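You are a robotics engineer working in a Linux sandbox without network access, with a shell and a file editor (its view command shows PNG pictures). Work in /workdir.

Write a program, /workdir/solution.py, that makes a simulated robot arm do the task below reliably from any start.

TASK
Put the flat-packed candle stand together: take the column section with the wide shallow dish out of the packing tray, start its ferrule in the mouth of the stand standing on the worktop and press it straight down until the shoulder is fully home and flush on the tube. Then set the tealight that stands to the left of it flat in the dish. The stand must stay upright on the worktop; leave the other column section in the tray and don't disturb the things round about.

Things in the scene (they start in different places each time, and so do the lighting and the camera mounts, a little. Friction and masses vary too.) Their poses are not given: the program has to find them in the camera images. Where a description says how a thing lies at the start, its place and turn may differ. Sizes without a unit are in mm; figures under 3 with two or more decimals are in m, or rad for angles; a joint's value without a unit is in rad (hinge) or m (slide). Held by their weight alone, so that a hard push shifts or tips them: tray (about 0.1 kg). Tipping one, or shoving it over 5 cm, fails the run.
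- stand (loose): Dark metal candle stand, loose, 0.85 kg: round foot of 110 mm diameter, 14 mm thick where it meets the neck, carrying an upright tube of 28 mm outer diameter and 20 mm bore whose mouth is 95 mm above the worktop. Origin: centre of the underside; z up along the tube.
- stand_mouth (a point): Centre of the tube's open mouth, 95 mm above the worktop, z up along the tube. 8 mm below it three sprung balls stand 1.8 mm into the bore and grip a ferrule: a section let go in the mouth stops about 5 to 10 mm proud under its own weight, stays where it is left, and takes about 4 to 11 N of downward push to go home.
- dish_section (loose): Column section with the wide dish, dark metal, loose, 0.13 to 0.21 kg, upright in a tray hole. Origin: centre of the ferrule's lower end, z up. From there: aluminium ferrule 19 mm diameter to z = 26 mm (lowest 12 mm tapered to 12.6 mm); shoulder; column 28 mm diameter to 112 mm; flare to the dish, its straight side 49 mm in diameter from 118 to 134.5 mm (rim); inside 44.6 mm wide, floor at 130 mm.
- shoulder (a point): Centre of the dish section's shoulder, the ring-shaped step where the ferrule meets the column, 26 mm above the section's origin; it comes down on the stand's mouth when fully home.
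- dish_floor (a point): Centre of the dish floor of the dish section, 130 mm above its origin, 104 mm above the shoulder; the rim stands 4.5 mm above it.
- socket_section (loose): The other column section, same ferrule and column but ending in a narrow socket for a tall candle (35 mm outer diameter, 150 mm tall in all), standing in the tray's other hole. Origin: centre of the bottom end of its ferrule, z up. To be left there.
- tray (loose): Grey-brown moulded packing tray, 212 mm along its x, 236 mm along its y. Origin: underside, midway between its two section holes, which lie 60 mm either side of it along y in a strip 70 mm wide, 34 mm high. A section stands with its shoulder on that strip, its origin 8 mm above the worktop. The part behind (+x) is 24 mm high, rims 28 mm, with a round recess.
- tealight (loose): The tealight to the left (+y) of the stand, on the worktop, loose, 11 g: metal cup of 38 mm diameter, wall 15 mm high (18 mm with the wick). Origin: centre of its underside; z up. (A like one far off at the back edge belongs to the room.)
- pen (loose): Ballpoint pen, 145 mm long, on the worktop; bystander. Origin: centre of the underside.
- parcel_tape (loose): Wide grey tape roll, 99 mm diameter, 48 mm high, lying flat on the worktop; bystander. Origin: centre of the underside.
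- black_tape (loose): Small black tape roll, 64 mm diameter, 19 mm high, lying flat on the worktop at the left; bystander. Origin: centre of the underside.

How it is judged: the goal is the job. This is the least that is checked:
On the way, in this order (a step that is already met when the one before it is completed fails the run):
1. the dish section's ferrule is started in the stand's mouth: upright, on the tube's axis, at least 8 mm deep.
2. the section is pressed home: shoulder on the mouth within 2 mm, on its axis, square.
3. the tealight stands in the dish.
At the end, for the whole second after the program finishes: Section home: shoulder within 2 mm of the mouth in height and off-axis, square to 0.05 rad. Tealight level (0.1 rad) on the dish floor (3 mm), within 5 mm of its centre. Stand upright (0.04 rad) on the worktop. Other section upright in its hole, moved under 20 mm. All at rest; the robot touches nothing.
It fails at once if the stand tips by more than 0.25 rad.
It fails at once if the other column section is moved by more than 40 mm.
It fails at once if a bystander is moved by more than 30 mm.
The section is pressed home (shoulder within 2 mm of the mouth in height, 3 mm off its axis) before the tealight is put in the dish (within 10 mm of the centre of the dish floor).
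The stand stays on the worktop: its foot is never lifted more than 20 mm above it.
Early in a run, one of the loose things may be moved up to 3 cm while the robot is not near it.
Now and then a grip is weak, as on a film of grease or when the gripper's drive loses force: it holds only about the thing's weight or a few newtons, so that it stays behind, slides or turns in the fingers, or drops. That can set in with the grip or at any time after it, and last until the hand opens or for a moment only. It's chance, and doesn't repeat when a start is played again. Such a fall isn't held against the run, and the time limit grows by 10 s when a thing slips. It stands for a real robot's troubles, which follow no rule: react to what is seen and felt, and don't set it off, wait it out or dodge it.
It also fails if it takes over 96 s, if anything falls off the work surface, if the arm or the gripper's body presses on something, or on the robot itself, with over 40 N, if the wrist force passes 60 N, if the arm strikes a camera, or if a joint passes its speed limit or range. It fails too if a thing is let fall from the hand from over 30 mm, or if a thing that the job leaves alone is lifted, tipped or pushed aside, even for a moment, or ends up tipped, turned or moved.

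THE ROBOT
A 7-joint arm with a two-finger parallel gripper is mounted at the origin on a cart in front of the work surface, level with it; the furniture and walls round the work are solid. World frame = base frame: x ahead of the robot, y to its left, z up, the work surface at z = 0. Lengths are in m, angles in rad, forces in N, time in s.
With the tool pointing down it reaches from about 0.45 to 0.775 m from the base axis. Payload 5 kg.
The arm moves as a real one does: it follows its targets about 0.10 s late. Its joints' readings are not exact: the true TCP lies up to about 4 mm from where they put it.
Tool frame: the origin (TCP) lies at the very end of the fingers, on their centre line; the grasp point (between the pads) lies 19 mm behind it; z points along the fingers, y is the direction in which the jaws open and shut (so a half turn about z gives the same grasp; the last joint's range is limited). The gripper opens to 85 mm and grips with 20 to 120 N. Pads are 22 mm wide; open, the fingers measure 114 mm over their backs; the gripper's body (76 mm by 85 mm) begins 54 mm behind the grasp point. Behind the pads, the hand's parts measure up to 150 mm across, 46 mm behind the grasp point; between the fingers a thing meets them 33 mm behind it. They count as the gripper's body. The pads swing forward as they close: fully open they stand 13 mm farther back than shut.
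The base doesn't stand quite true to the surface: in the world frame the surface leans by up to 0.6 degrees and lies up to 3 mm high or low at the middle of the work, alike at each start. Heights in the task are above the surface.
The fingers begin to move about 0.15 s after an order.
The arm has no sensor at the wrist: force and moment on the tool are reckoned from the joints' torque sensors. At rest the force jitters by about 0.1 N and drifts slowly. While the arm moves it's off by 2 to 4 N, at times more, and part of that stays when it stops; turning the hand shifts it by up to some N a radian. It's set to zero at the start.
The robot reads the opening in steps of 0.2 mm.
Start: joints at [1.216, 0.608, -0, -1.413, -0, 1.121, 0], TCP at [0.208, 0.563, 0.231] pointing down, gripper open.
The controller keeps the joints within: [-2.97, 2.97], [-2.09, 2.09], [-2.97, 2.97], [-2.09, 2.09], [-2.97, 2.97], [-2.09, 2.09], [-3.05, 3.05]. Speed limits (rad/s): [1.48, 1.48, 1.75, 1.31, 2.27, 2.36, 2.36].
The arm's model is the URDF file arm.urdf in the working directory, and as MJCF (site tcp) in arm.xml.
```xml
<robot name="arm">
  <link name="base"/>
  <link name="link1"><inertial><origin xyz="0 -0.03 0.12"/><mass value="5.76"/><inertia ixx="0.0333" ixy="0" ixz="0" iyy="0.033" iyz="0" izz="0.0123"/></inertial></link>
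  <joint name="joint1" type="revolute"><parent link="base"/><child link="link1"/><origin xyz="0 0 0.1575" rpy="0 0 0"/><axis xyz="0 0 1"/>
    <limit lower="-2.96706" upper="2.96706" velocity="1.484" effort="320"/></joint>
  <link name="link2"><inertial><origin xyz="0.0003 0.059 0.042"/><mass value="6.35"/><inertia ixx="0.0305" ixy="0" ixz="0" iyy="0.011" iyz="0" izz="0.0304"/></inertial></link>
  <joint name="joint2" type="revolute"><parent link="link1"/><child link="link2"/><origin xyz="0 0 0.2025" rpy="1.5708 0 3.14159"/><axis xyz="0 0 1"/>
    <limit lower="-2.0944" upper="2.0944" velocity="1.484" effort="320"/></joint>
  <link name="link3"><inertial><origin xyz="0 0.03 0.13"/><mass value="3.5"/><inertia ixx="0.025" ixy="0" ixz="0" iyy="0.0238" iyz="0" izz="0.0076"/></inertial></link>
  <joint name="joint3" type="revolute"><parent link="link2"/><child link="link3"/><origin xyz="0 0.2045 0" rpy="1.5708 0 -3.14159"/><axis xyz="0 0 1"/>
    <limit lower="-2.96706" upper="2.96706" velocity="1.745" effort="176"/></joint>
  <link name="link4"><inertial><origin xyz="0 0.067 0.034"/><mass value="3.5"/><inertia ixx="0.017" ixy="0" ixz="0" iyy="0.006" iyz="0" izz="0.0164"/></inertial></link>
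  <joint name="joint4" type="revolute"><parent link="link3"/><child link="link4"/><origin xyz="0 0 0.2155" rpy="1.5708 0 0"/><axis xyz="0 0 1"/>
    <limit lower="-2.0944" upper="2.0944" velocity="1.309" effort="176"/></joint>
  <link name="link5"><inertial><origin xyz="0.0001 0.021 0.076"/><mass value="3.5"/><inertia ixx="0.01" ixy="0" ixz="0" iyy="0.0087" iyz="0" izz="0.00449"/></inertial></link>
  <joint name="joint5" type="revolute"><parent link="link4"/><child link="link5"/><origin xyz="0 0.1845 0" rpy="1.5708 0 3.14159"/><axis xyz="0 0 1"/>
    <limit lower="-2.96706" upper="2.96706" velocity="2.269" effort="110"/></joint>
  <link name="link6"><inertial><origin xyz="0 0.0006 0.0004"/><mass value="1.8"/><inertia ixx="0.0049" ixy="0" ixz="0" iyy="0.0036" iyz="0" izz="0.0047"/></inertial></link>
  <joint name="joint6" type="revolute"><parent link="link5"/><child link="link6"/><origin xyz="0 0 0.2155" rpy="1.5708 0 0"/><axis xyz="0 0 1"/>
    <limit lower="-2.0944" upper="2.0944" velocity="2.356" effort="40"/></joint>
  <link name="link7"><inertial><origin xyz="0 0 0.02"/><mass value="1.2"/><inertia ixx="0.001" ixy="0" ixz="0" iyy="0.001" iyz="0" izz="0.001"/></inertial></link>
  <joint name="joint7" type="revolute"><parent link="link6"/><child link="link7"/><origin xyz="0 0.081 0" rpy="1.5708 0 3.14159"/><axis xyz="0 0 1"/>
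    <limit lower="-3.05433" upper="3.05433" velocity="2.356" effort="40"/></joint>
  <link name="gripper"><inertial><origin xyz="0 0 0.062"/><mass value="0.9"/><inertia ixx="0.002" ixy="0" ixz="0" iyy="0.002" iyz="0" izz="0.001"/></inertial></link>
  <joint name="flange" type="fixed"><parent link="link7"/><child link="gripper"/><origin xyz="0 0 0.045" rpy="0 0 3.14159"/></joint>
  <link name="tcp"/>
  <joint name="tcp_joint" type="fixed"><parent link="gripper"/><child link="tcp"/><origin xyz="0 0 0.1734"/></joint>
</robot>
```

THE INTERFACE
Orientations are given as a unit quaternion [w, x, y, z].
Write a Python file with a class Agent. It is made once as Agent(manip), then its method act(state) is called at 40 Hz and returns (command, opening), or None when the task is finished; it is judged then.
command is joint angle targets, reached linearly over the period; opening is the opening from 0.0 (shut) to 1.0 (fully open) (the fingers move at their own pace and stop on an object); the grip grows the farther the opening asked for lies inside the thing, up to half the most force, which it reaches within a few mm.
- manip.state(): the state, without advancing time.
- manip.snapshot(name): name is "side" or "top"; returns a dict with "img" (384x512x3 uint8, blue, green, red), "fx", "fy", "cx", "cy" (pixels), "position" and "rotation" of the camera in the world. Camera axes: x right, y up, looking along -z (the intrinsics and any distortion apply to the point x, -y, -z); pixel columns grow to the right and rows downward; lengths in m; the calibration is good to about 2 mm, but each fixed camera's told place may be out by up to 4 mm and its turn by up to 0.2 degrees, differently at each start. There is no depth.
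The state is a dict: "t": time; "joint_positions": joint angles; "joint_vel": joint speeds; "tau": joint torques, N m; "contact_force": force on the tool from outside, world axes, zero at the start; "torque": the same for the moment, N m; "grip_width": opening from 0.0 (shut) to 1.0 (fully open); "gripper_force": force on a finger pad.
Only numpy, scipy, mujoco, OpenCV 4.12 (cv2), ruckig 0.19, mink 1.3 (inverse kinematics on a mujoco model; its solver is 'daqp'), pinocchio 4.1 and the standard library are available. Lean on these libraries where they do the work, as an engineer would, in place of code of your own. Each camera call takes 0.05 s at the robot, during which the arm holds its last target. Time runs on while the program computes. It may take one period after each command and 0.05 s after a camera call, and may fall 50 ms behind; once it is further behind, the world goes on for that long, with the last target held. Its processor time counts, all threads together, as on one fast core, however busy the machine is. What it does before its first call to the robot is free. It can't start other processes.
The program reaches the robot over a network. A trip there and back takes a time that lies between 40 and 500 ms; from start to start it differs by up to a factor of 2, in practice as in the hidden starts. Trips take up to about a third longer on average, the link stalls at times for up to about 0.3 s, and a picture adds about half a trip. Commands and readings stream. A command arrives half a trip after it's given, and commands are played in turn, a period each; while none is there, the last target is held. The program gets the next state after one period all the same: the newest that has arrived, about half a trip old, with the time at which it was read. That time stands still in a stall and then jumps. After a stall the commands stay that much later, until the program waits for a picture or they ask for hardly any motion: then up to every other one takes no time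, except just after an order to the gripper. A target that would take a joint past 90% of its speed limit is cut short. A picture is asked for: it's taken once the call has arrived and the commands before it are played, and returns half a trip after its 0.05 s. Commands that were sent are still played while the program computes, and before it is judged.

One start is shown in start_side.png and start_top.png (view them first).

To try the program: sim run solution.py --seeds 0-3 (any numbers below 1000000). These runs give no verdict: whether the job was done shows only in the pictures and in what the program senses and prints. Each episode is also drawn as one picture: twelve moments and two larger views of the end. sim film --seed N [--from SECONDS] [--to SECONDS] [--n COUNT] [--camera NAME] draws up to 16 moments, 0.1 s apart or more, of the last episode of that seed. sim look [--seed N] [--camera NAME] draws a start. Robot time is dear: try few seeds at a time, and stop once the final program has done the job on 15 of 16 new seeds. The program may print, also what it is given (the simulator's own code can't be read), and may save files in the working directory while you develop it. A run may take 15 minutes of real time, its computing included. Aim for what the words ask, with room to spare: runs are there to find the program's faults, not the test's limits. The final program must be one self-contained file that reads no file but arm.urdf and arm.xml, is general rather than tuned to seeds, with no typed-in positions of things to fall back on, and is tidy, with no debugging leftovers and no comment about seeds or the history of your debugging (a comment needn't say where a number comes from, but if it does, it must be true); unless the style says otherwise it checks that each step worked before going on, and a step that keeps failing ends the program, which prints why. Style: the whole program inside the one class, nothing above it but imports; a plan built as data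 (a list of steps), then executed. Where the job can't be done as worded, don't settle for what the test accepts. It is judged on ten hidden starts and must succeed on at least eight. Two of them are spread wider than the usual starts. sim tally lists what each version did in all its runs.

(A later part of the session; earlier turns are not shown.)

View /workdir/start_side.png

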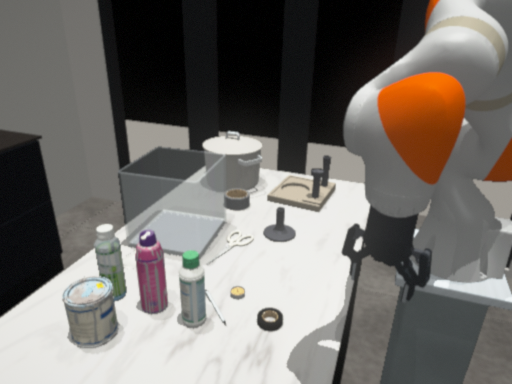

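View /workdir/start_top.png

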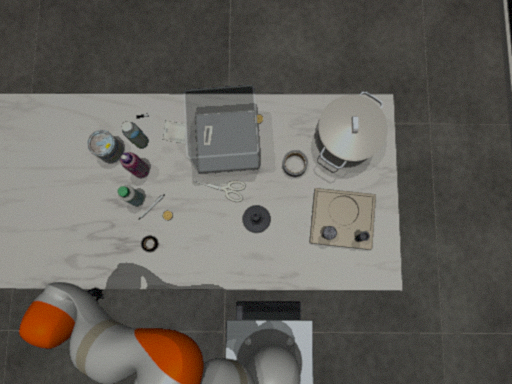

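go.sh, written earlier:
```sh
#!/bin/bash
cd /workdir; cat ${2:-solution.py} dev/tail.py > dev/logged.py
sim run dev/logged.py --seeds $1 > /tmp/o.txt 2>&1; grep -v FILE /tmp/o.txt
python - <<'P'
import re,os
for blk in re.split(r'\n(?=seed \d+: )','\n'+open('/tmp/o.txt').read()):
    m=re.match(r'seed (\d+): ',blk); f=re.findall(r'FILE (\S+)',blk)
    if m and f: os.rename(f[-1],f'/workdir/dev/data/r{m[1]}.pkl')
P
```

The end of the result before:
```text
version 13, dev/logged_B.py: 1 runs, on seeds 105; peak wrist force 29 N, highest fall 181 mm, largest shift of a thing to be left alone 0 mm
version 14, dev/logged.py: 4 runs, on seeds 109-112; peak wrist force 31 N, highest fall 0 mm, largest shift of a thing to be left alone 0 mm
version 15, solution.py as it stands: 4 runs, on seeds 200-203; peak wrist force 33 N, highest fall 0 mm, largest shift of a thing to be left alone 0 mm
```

```bash
cd /workdir && sim run solution.py --seeds 204-209; sim tally | tail -1
```

```text
seed 204: ran (55.87 s, 0.34 s of it while the program computed)
  peaks (forces smoothed over 0.04 s; joint_speed as a share of its limit): {'wrist_N': 30.69, 'joint_speed': 0.75}
  printed:
    Done: the shoulder felt -0.0 mm from home, and the tealight is seen 1.7 mm off centre.
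seed 205: ran (53.05 s, 0.49 s of it while the program computed)
  peaks (forces smoothed over 0.04 s; joint_speed as a share of its limit): {'wrist_N': 31.92, 'joint_speed': 0.75}
  printed:
    Done: the shoulder felt -0.0 mm from home, and the tealight is seen 1.9 mm off centre.
seed 206: ran (59.04 s, 0.37 s of it while the program computed)
  peaks (forces smoothed over 0.04 s; joint_speed as a share of its limit): {'wrist_N': 29.49, 'joint_speed': 0.75}
  printed:
    Done: the shoulder felt -0.0 mm from home, and the tealight is seen 0.6 mm off centre.
seed 207: ran (82.46 s, 0.52 s of it while the program computed)
  peaks (forces smoothed over 0.04 s; joint_speed as a share of its limit): {'wrist_N': 31.79, 'joint_speed': 0.75}
  printed:
    Could not start the ferrule: it landed on the rim. Next: start the ferrule.
    Could not start the ferrule: it landed on the rim. Next: start the ferrule.
    Could not start the ferrule: it landed on the rim. Next: start the ferrule.
    Could not start the ferrule: it landed on the rim. Next: start the ferrule.
    Could not set the tealight in the dish: it slid out of the fingers. Next: find the tealight.
    Done: the shoulder felt +0.2 mm from home, and the tealight is seen 1.4 mm off centre.
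seed 208: ran (61.22 s, 0.47 s of it while the program computed)
  peaks (forces smoothed over 0.04 s; joint_speed as a share of its limit): {'wrist_N': 31.45, 'joint_speed': 0.75}
  printed:
    Done: the shoulder felt +0.0 mm from home, and the tealight is seen 0.2 mm off centre.
seed 209: ran (71.23 s, 0.49 s of it while the program computed)
  peaks (forces smoothed over 0.04 s; joint_speed as a share of its limit): {'wrist_N': 33.23, 'joint_speed': 0.75}
  printed:
    Done: the shoulder felt +0.1 mm from home, and the tealight is seen 2.1 mm off centre.
seed 204 drawn, picture: /workdir/pics/film_47_204.png
seed 205 drawn, picture: /workdir/pics/film_47_205.png
seed 206 drawn, picture: /workdir/pics/film_47_206.png
seed 207 drawn, picture: /workdir/pics/film_47_207.png
seed 208 drawn, picture: /workdir/pics/film_47_208.png
seed 209 drawn, picture: /workdir/pics/film_47_209.png
6 run
version 15, solution.py as it stands: 10 runs, on seeds 200-209; peak wrist force 33 N, highest fall 0 mm, largest shift of a thing to be left alone 0 mm
```

View /workdir/pics/film_47_207.png

View /workdir/pics/film_47_209.png

View /workdir/pics/film_47_204.png

View /workdir/pics/film_47_205.png

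View /workdir/pics/film_47_206.png

View /workdir/pics/film_47_208.png

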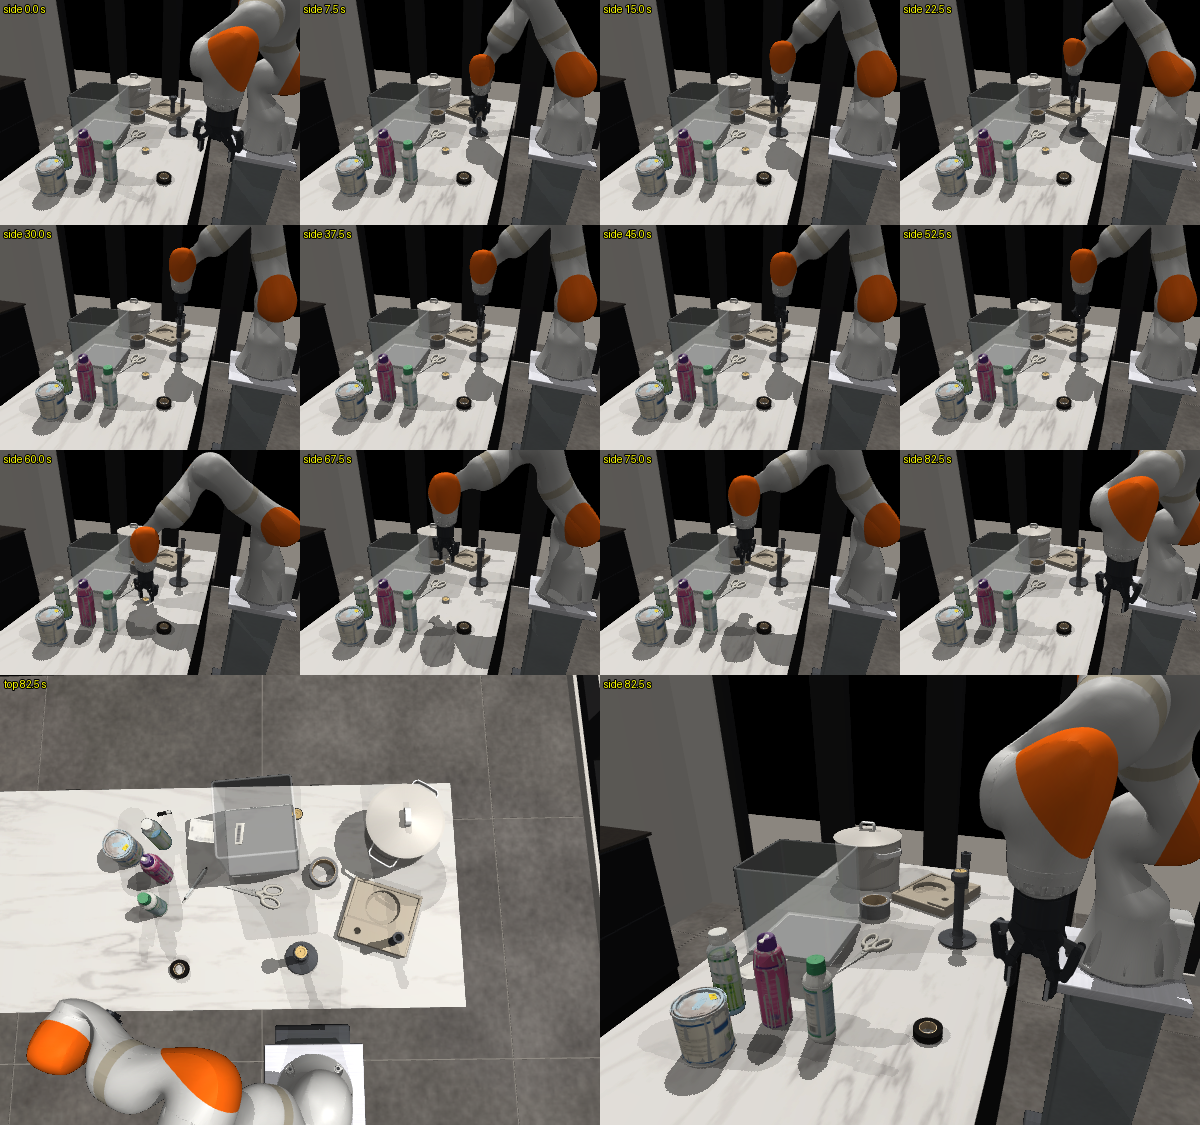

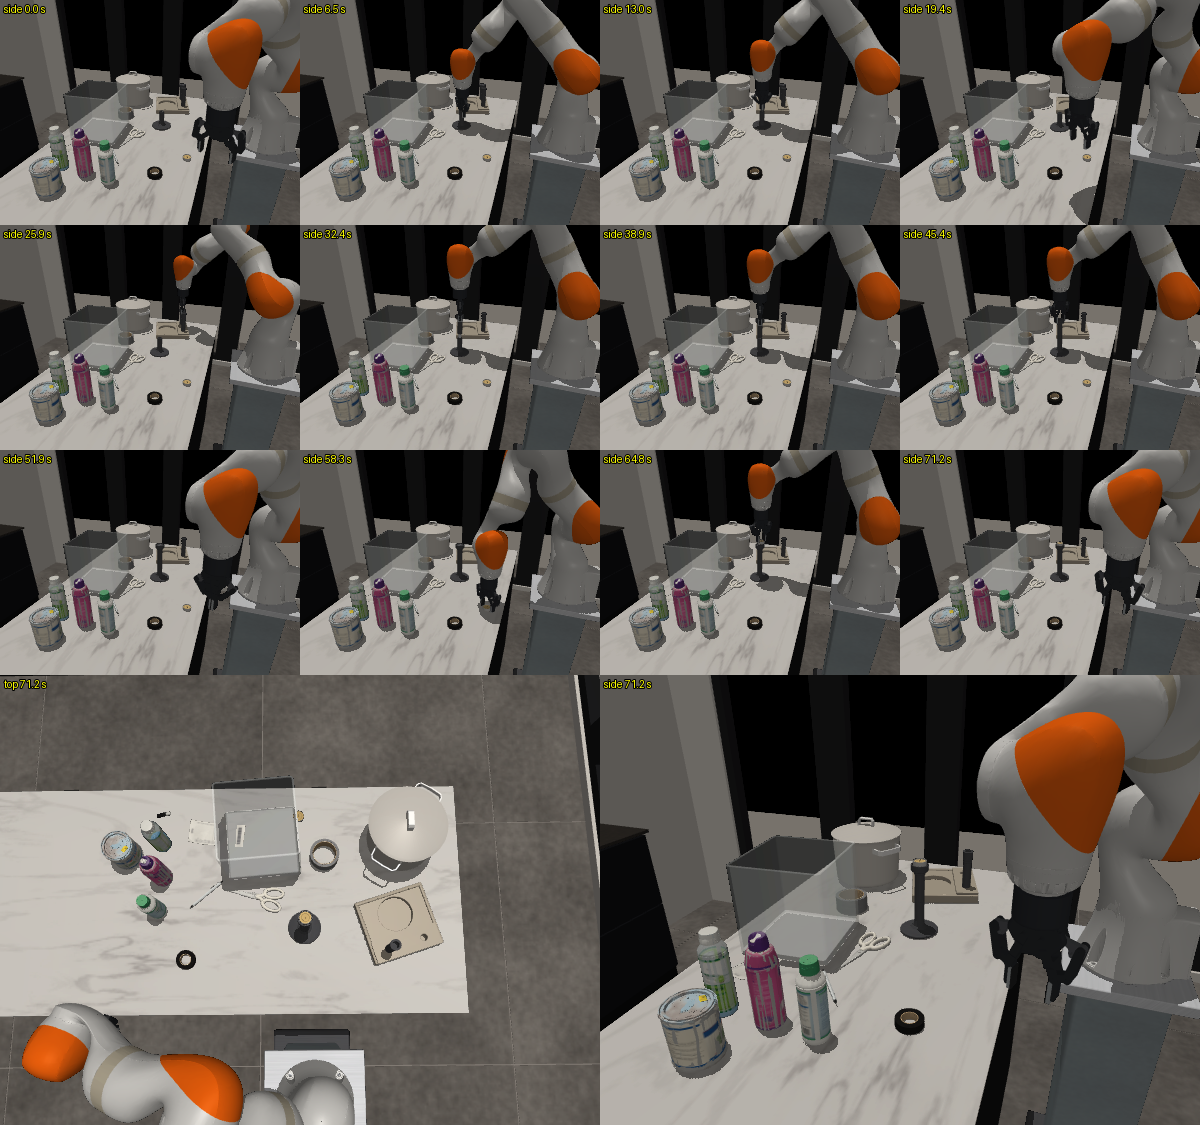

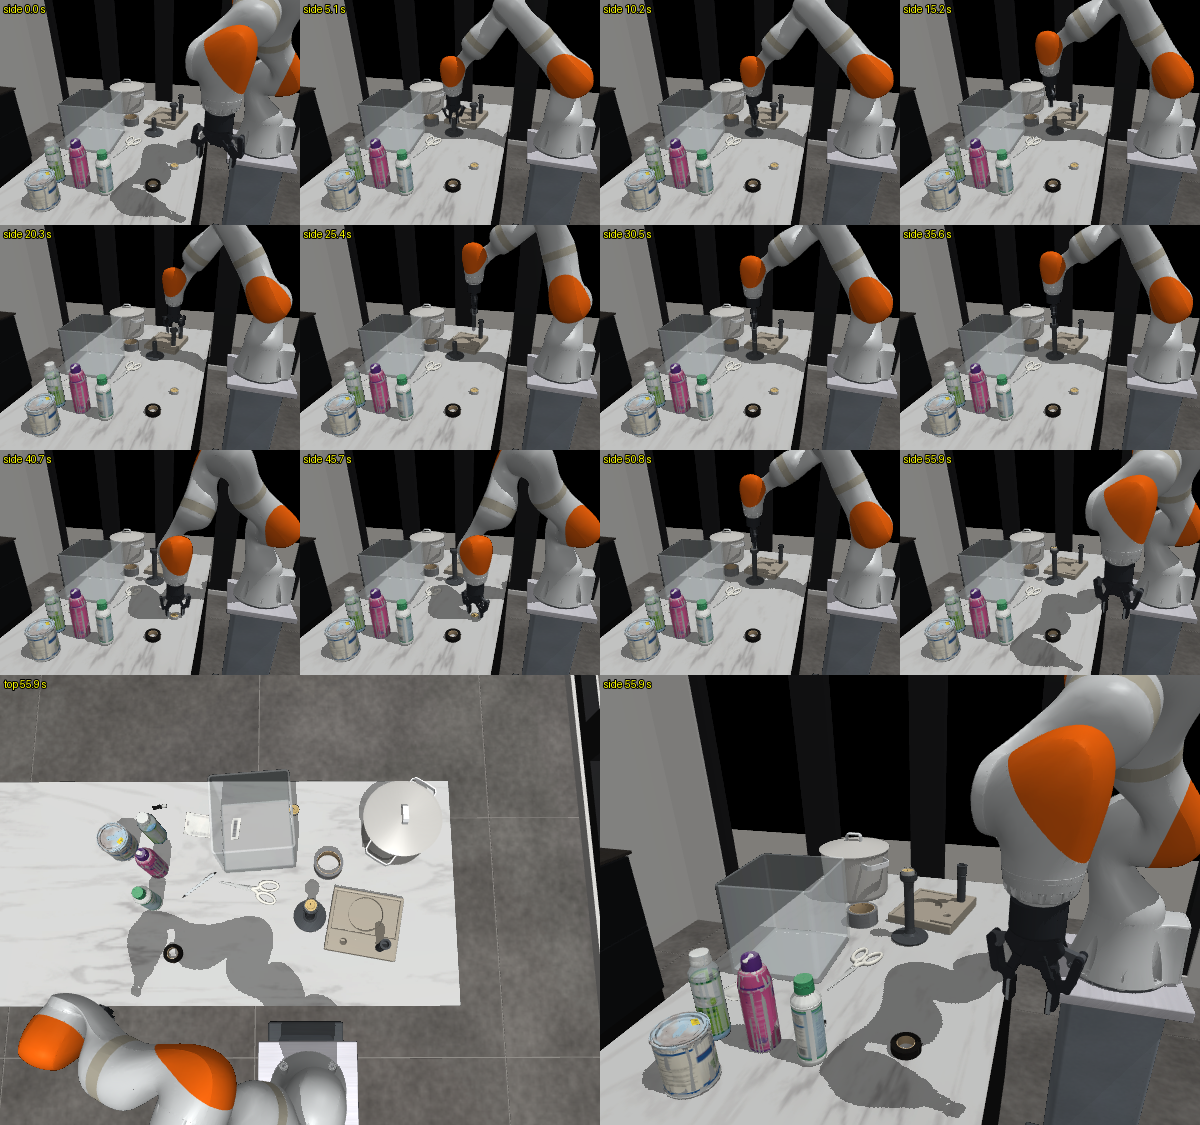

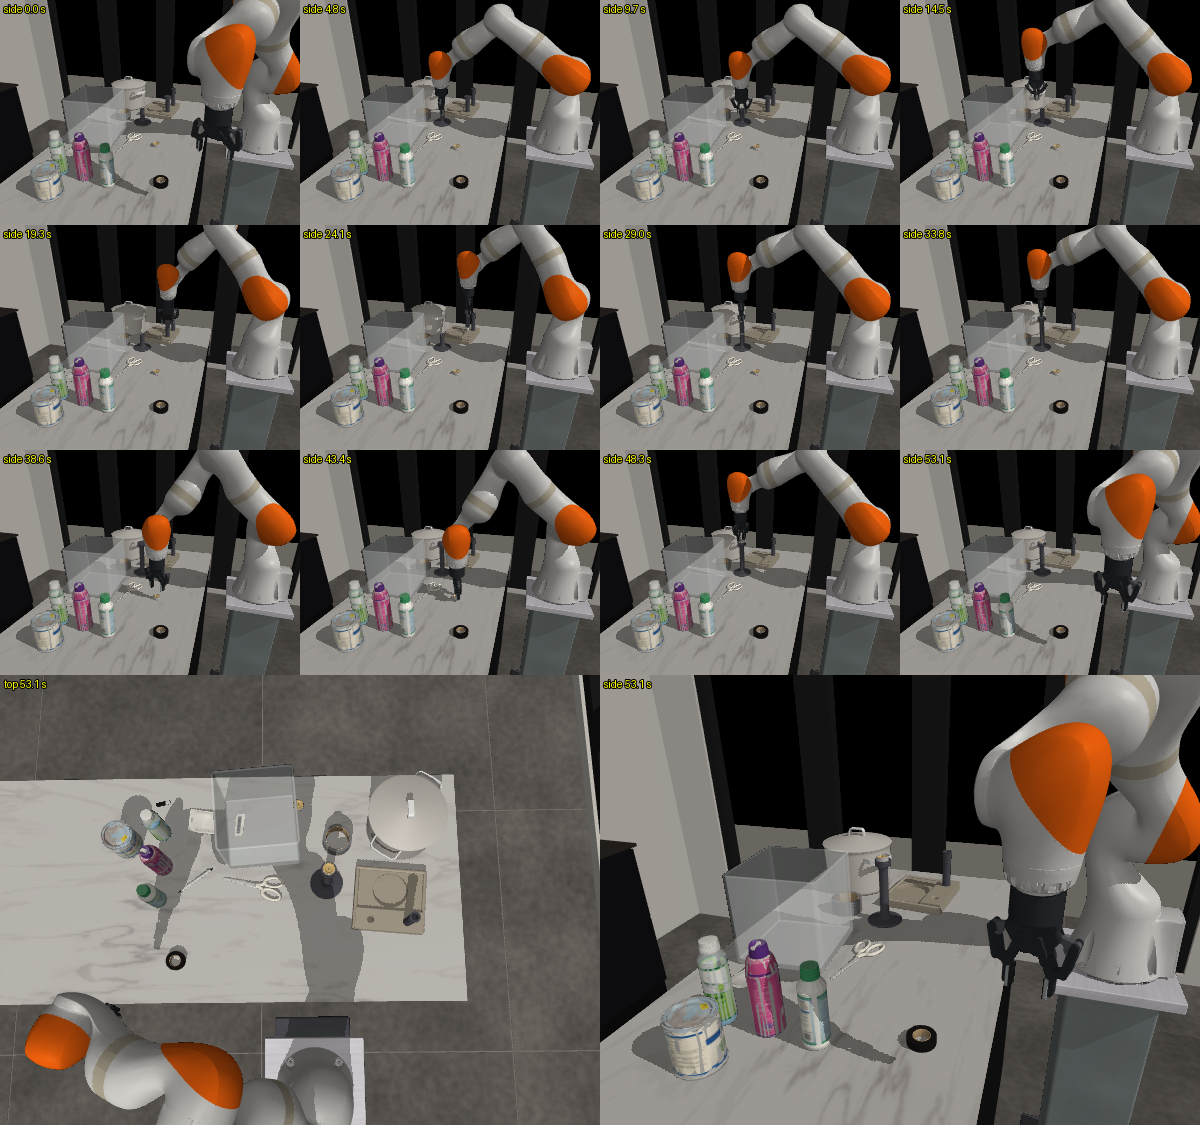

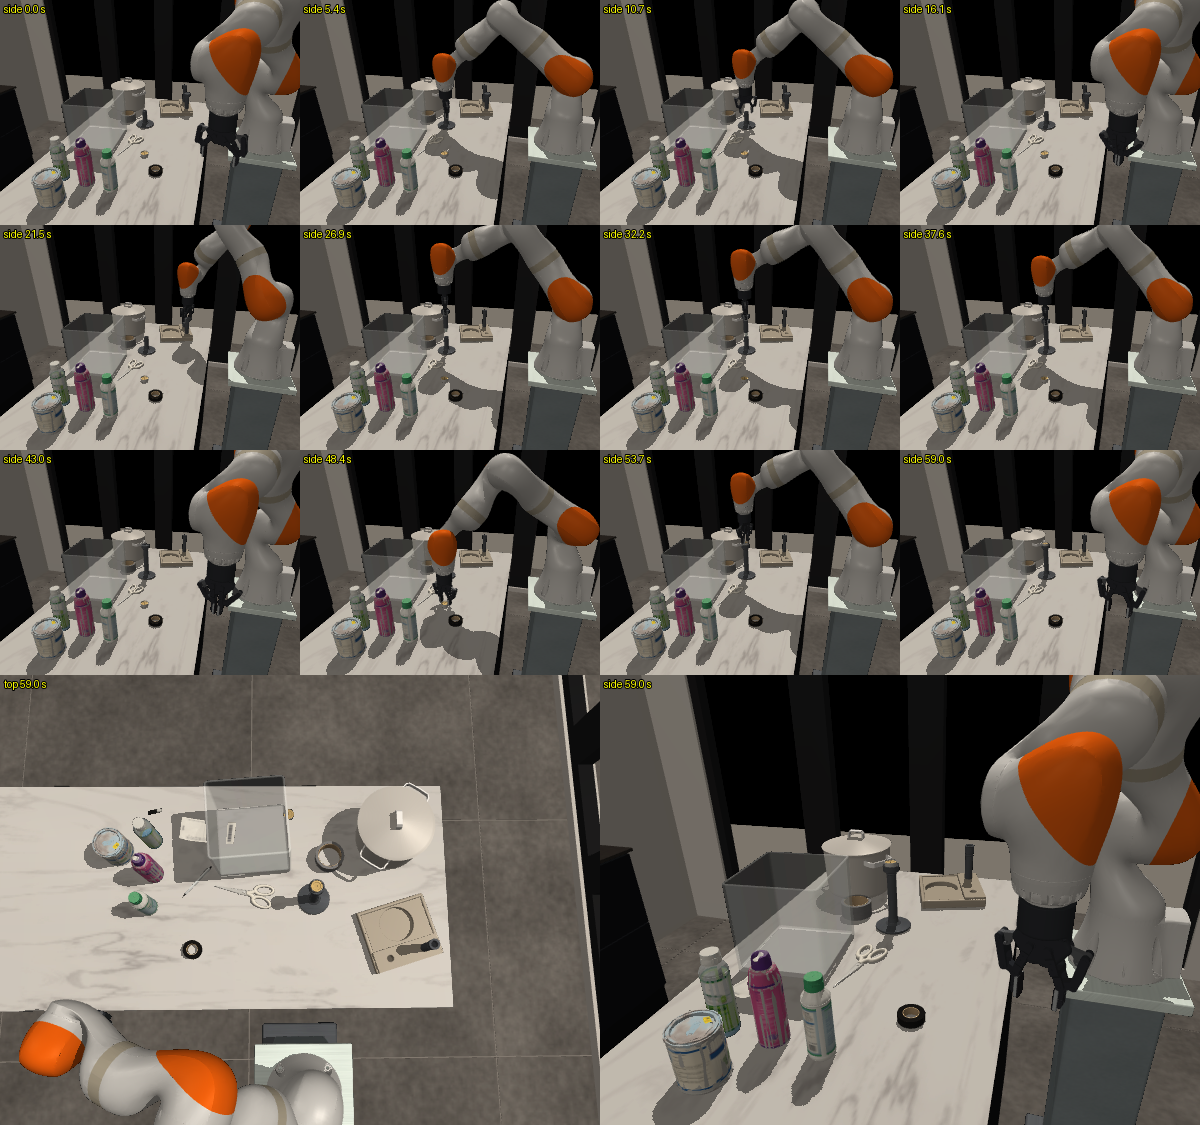

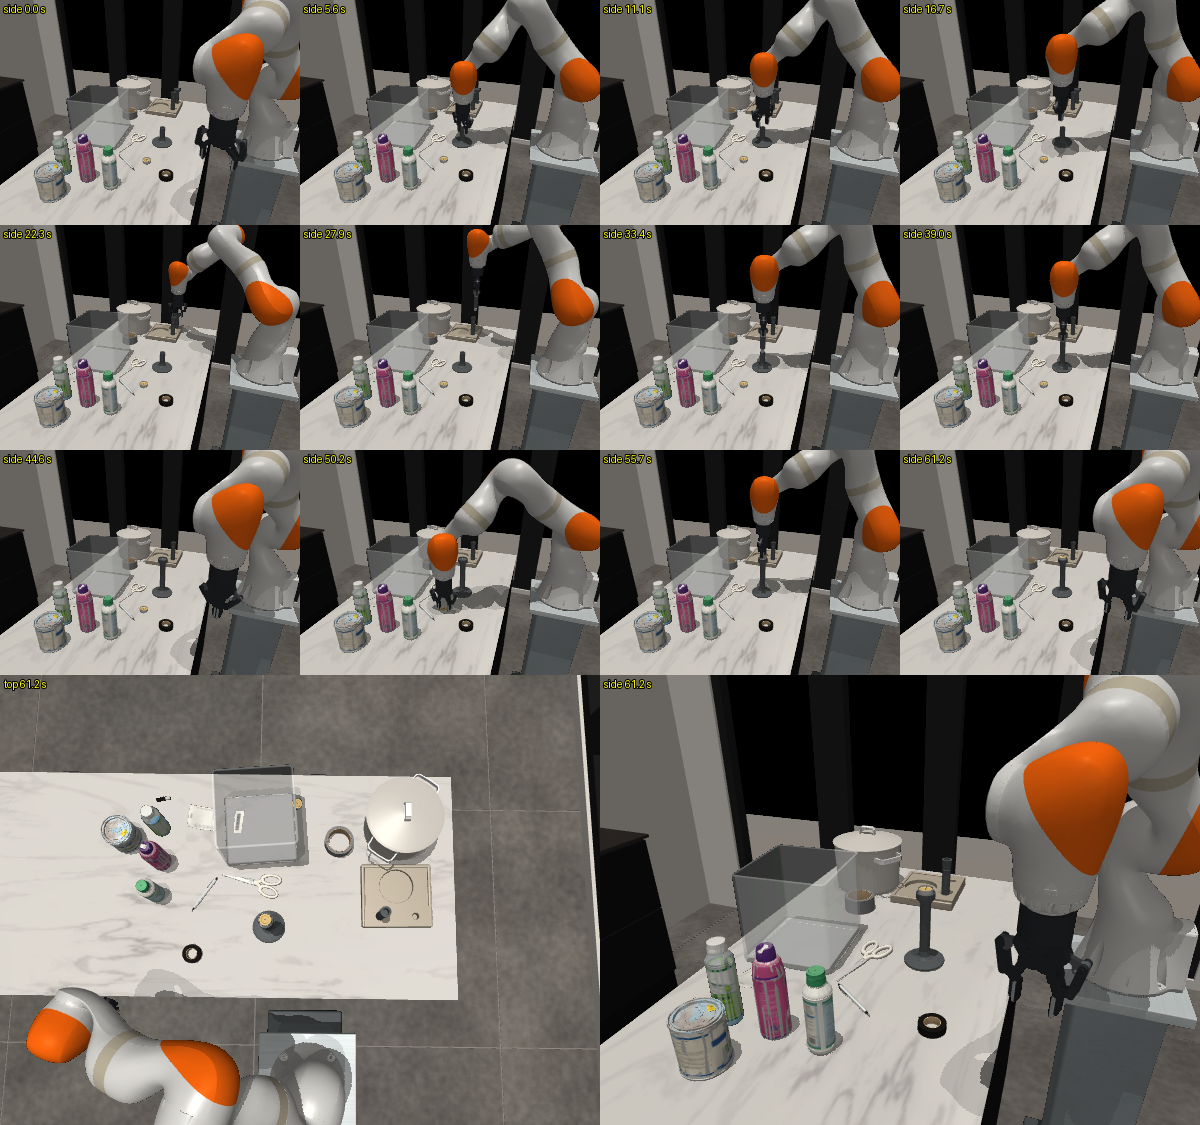

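```bash
cd /workdir && sim film --seed 207 --from 26 --to 47 --n 16 --camera side; cat dev/go.sh dev/tail.py; grep -n "self.mark" dev/marked.py
```

```text
picture: /workdir/pics/part_2_207.png
#!/bin/bash
cd /workdir; cat ${2:-solution.py} dev/tail.py > dev/logged.py
sim run dev/logged.py --seeds $1 > /tmp/o.txt 2>&1; grep -v FILE /tmp/o.txt
python - <<'P'
import re,os
for blk in re.split(r'\n(?=seed \d+: )','\n'+open('/tmp/o.txt').read()):
    m=re.match(r'seed (\d+): ',blk); f=re.findall(r'FILE (\S+)',blk)
    if m and f: os.rename(f[-1],f'/workdir/dev/data/r{m[1]}.pkl')
P


import pickle as _pk, time as _tm
_Base = Agent
class Agent(_Base):
    def __init__(self, manip):
        f=f'/workdir/dev/data/run_{_tm.time_ns()}.pkl'; self._f=open(f,'wb',buffering=0); print('FILE',f)
        super().__init__(manip)
    def mark(self,*a):
        np.set_printoptions(precision=4, suppress=True)
        self._f.write(_pk.dumps(('mark',self.state['t'],str(a[0])))); print(f"{self.state['t']:.1f}",*[round(float(x),4) if isinstance(x,float) else x for x in a])
    def picture(self,name):
        v=super().picture(name); self._f.write(_pk.dumps(('pic',self.state['t'],name,dict(v,img=v['img'].astype(np.uint8)),self.q.copy()))); return v
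    def act(self,state):
        r=super().act(state)
        self._f.write(_pk.dumps(('st',state,self.q.copy(),self.gap)))
        return r
109:            self.mark(name)
144:        self.mark(" stand", self.from_top, self.from_top - self.from_side, self.yaw)
157:        self.mark(" moved", moved)
166:            self.mark(" pinch", width, self.state["gripper_force"])
185:        self.mark(" mouth", mouth, self.camera_shift)
191:        self.mark(" stand seen", error)
209:        self.mark(" dish", self.dish, self.socket)
216:        self.mark(" grip", self.width(), self.state["gripper_force"])
247:            self.mark(" held", score, shift, lean)
256:        self.mark(" stand side", seen - self.stand, self.width(), self.state["gripper_force"])
269:        self.mark(" stop", stop and stop - entry + self.FERRULE, self.give)
299:        self.mark(" floor", self.floor - floor)
304:        self.mark(" stand now", self.locate_stand(top) - self.stand)
314:        self.mark(" tealight", self.tealight, self.yaw)
331:            self.mark(" table", touch + setback - self.level)
334:        self.mark(" grip", self.width(), self.state["gripper_force"])
347:        self.mark(" seat", stop and stop - seat[2], self.state["gripper_force"])
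356:        self.mark(" final", off, self.locate_stand(top) - self.stand)
684:        self.mark(" gauge", side * (opening - width) / 2 * jaw[:2], pad @ (moment - moment[max(first - 8, 0):first].mean()) / np.linalg.norm(pad) / 0.007)
```

View /workdir/pics/part_2_207.png

```bash
cd /workdir && cp pics/film_47_207.png dev/film207_first.png; dev/go.sh 207 dev/marked.py
```

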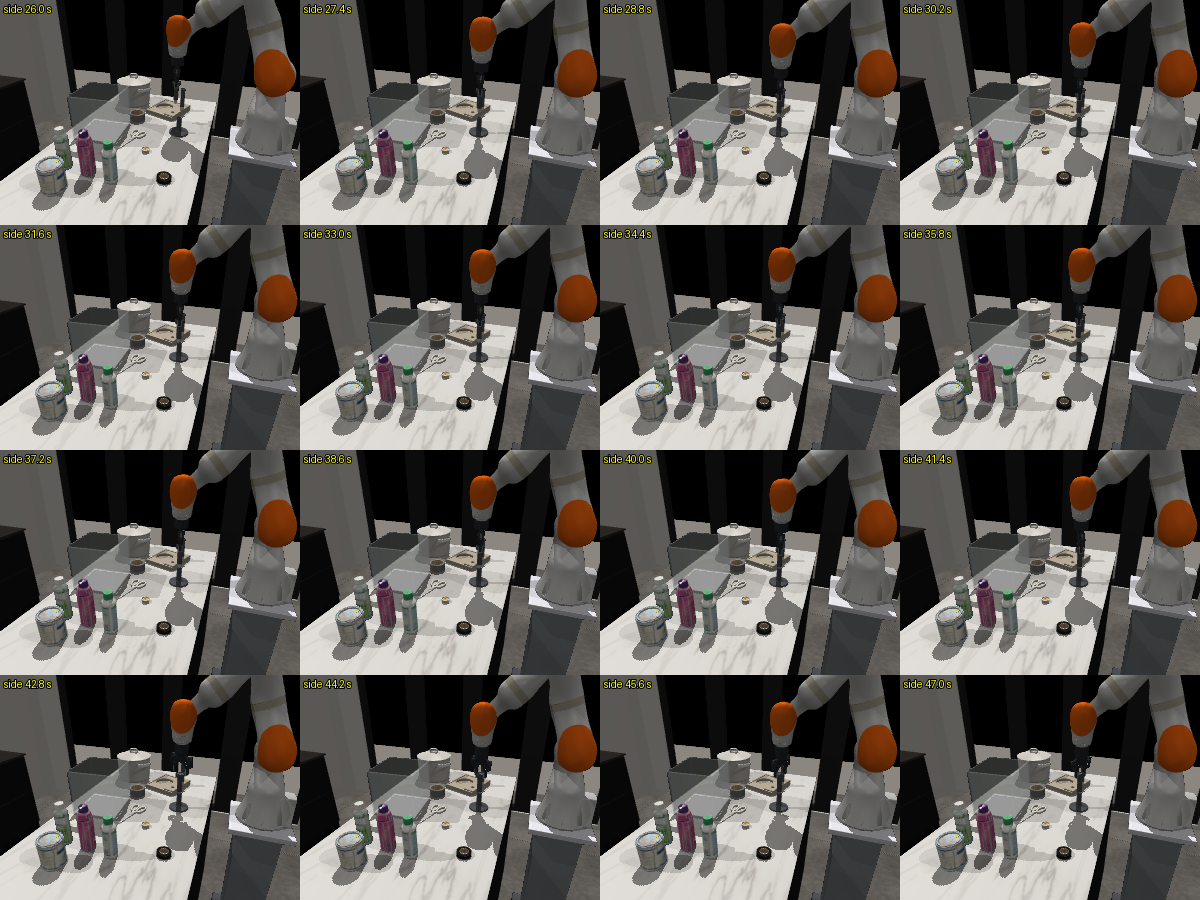

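```text
seed 207: ran (41.96 s, 0.72 s of it while the program computed)
  peaks (forces smoothed over 0.04 s; joint_speed as a share of its limit): {'wrist_N': 27.93, 'joint_speed': 0.75}
  printed:
    0.0 find the stand
    0.0  stand [0.4277 0.0316] [-0.005  -0.0098] 0.0737
    0.0 centre the tube
    2.6  moved [ 0.0002 -0.0005]
    4.5  pinch 0.0268 57.8948
    5.7  gauge [ 0.0004 -0.0003] 15.1945
    8.2  pinch 0.0268 58.2151
    9.6 feel the mouth
    14.3  mouth 0.0928 {'top': array([ 0.0059, -0.0004,  0.    ]), 'side': array([ 0.0006, -0.0098,  0.    ])}
    14.3 align the top camera
    16.5  stand seen [ 0.0008 -0.0004]
    16.5 find the section
    16.5  dish [ 0.5158 -0.1505] [ 0.478 -0.264]
    16.5 take the section
    20.9  gauge [-0.0006 -0.0001] 6.1974
    23.5  gauge [ 0.0001 -0.0005] 11.5435
    24.3  grip 0.0475 60.1437
    26.3 line up the ferrule
    26.4  held 0.9083339 [-0.0062 -0.0013  0.0032] [-0.0122  0.0587  0.    ]
    27.2  held 0.8808308 [-0.0037 -0.0008  0.0001] [-0.0061  0.0294  0.    ]
    28.0  held 0.8157495 [0. 0. 0.] [-0.  0.  0.]
    28.0  stand side [-0.0001 -0.0005] 0.0475 61.774
    28.0 start the ferrule
    29.9  stop 0.0276 0.0006
    Could not start the ferrule: it landed on the rim. Next: start the ferrule.
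    30.2 start the ferrule
    32.0  stop 0.026 0.0005
    Could not start the ferrule: it landed on the rim. Next: start the ferrule.
    32.3 start the ferrule
    34.1  stop 0.0261 0.0005
    Could not start the ferrule: it landed on the rim. Next: start the ferrule.
    34.4 start the ferrule
    36.1  stop 0.0261 0.0004
    Could not start the ferrule: it landed on the rim. Next: start the ferrule.
    36.4 start the ferrule
    38.3  stop 0.0255 0.0005
    Could not start the ferrule: it landed on the rim. Next: start the ferrule.
    38.6 start the ferrule
    40.2  stop 0.0264 0.0004
    Giving up: could not start the ferrule: it landed on the rim.
seed 207 drawn, picture: /workdir/pics/film_48_207.png
1 run
```

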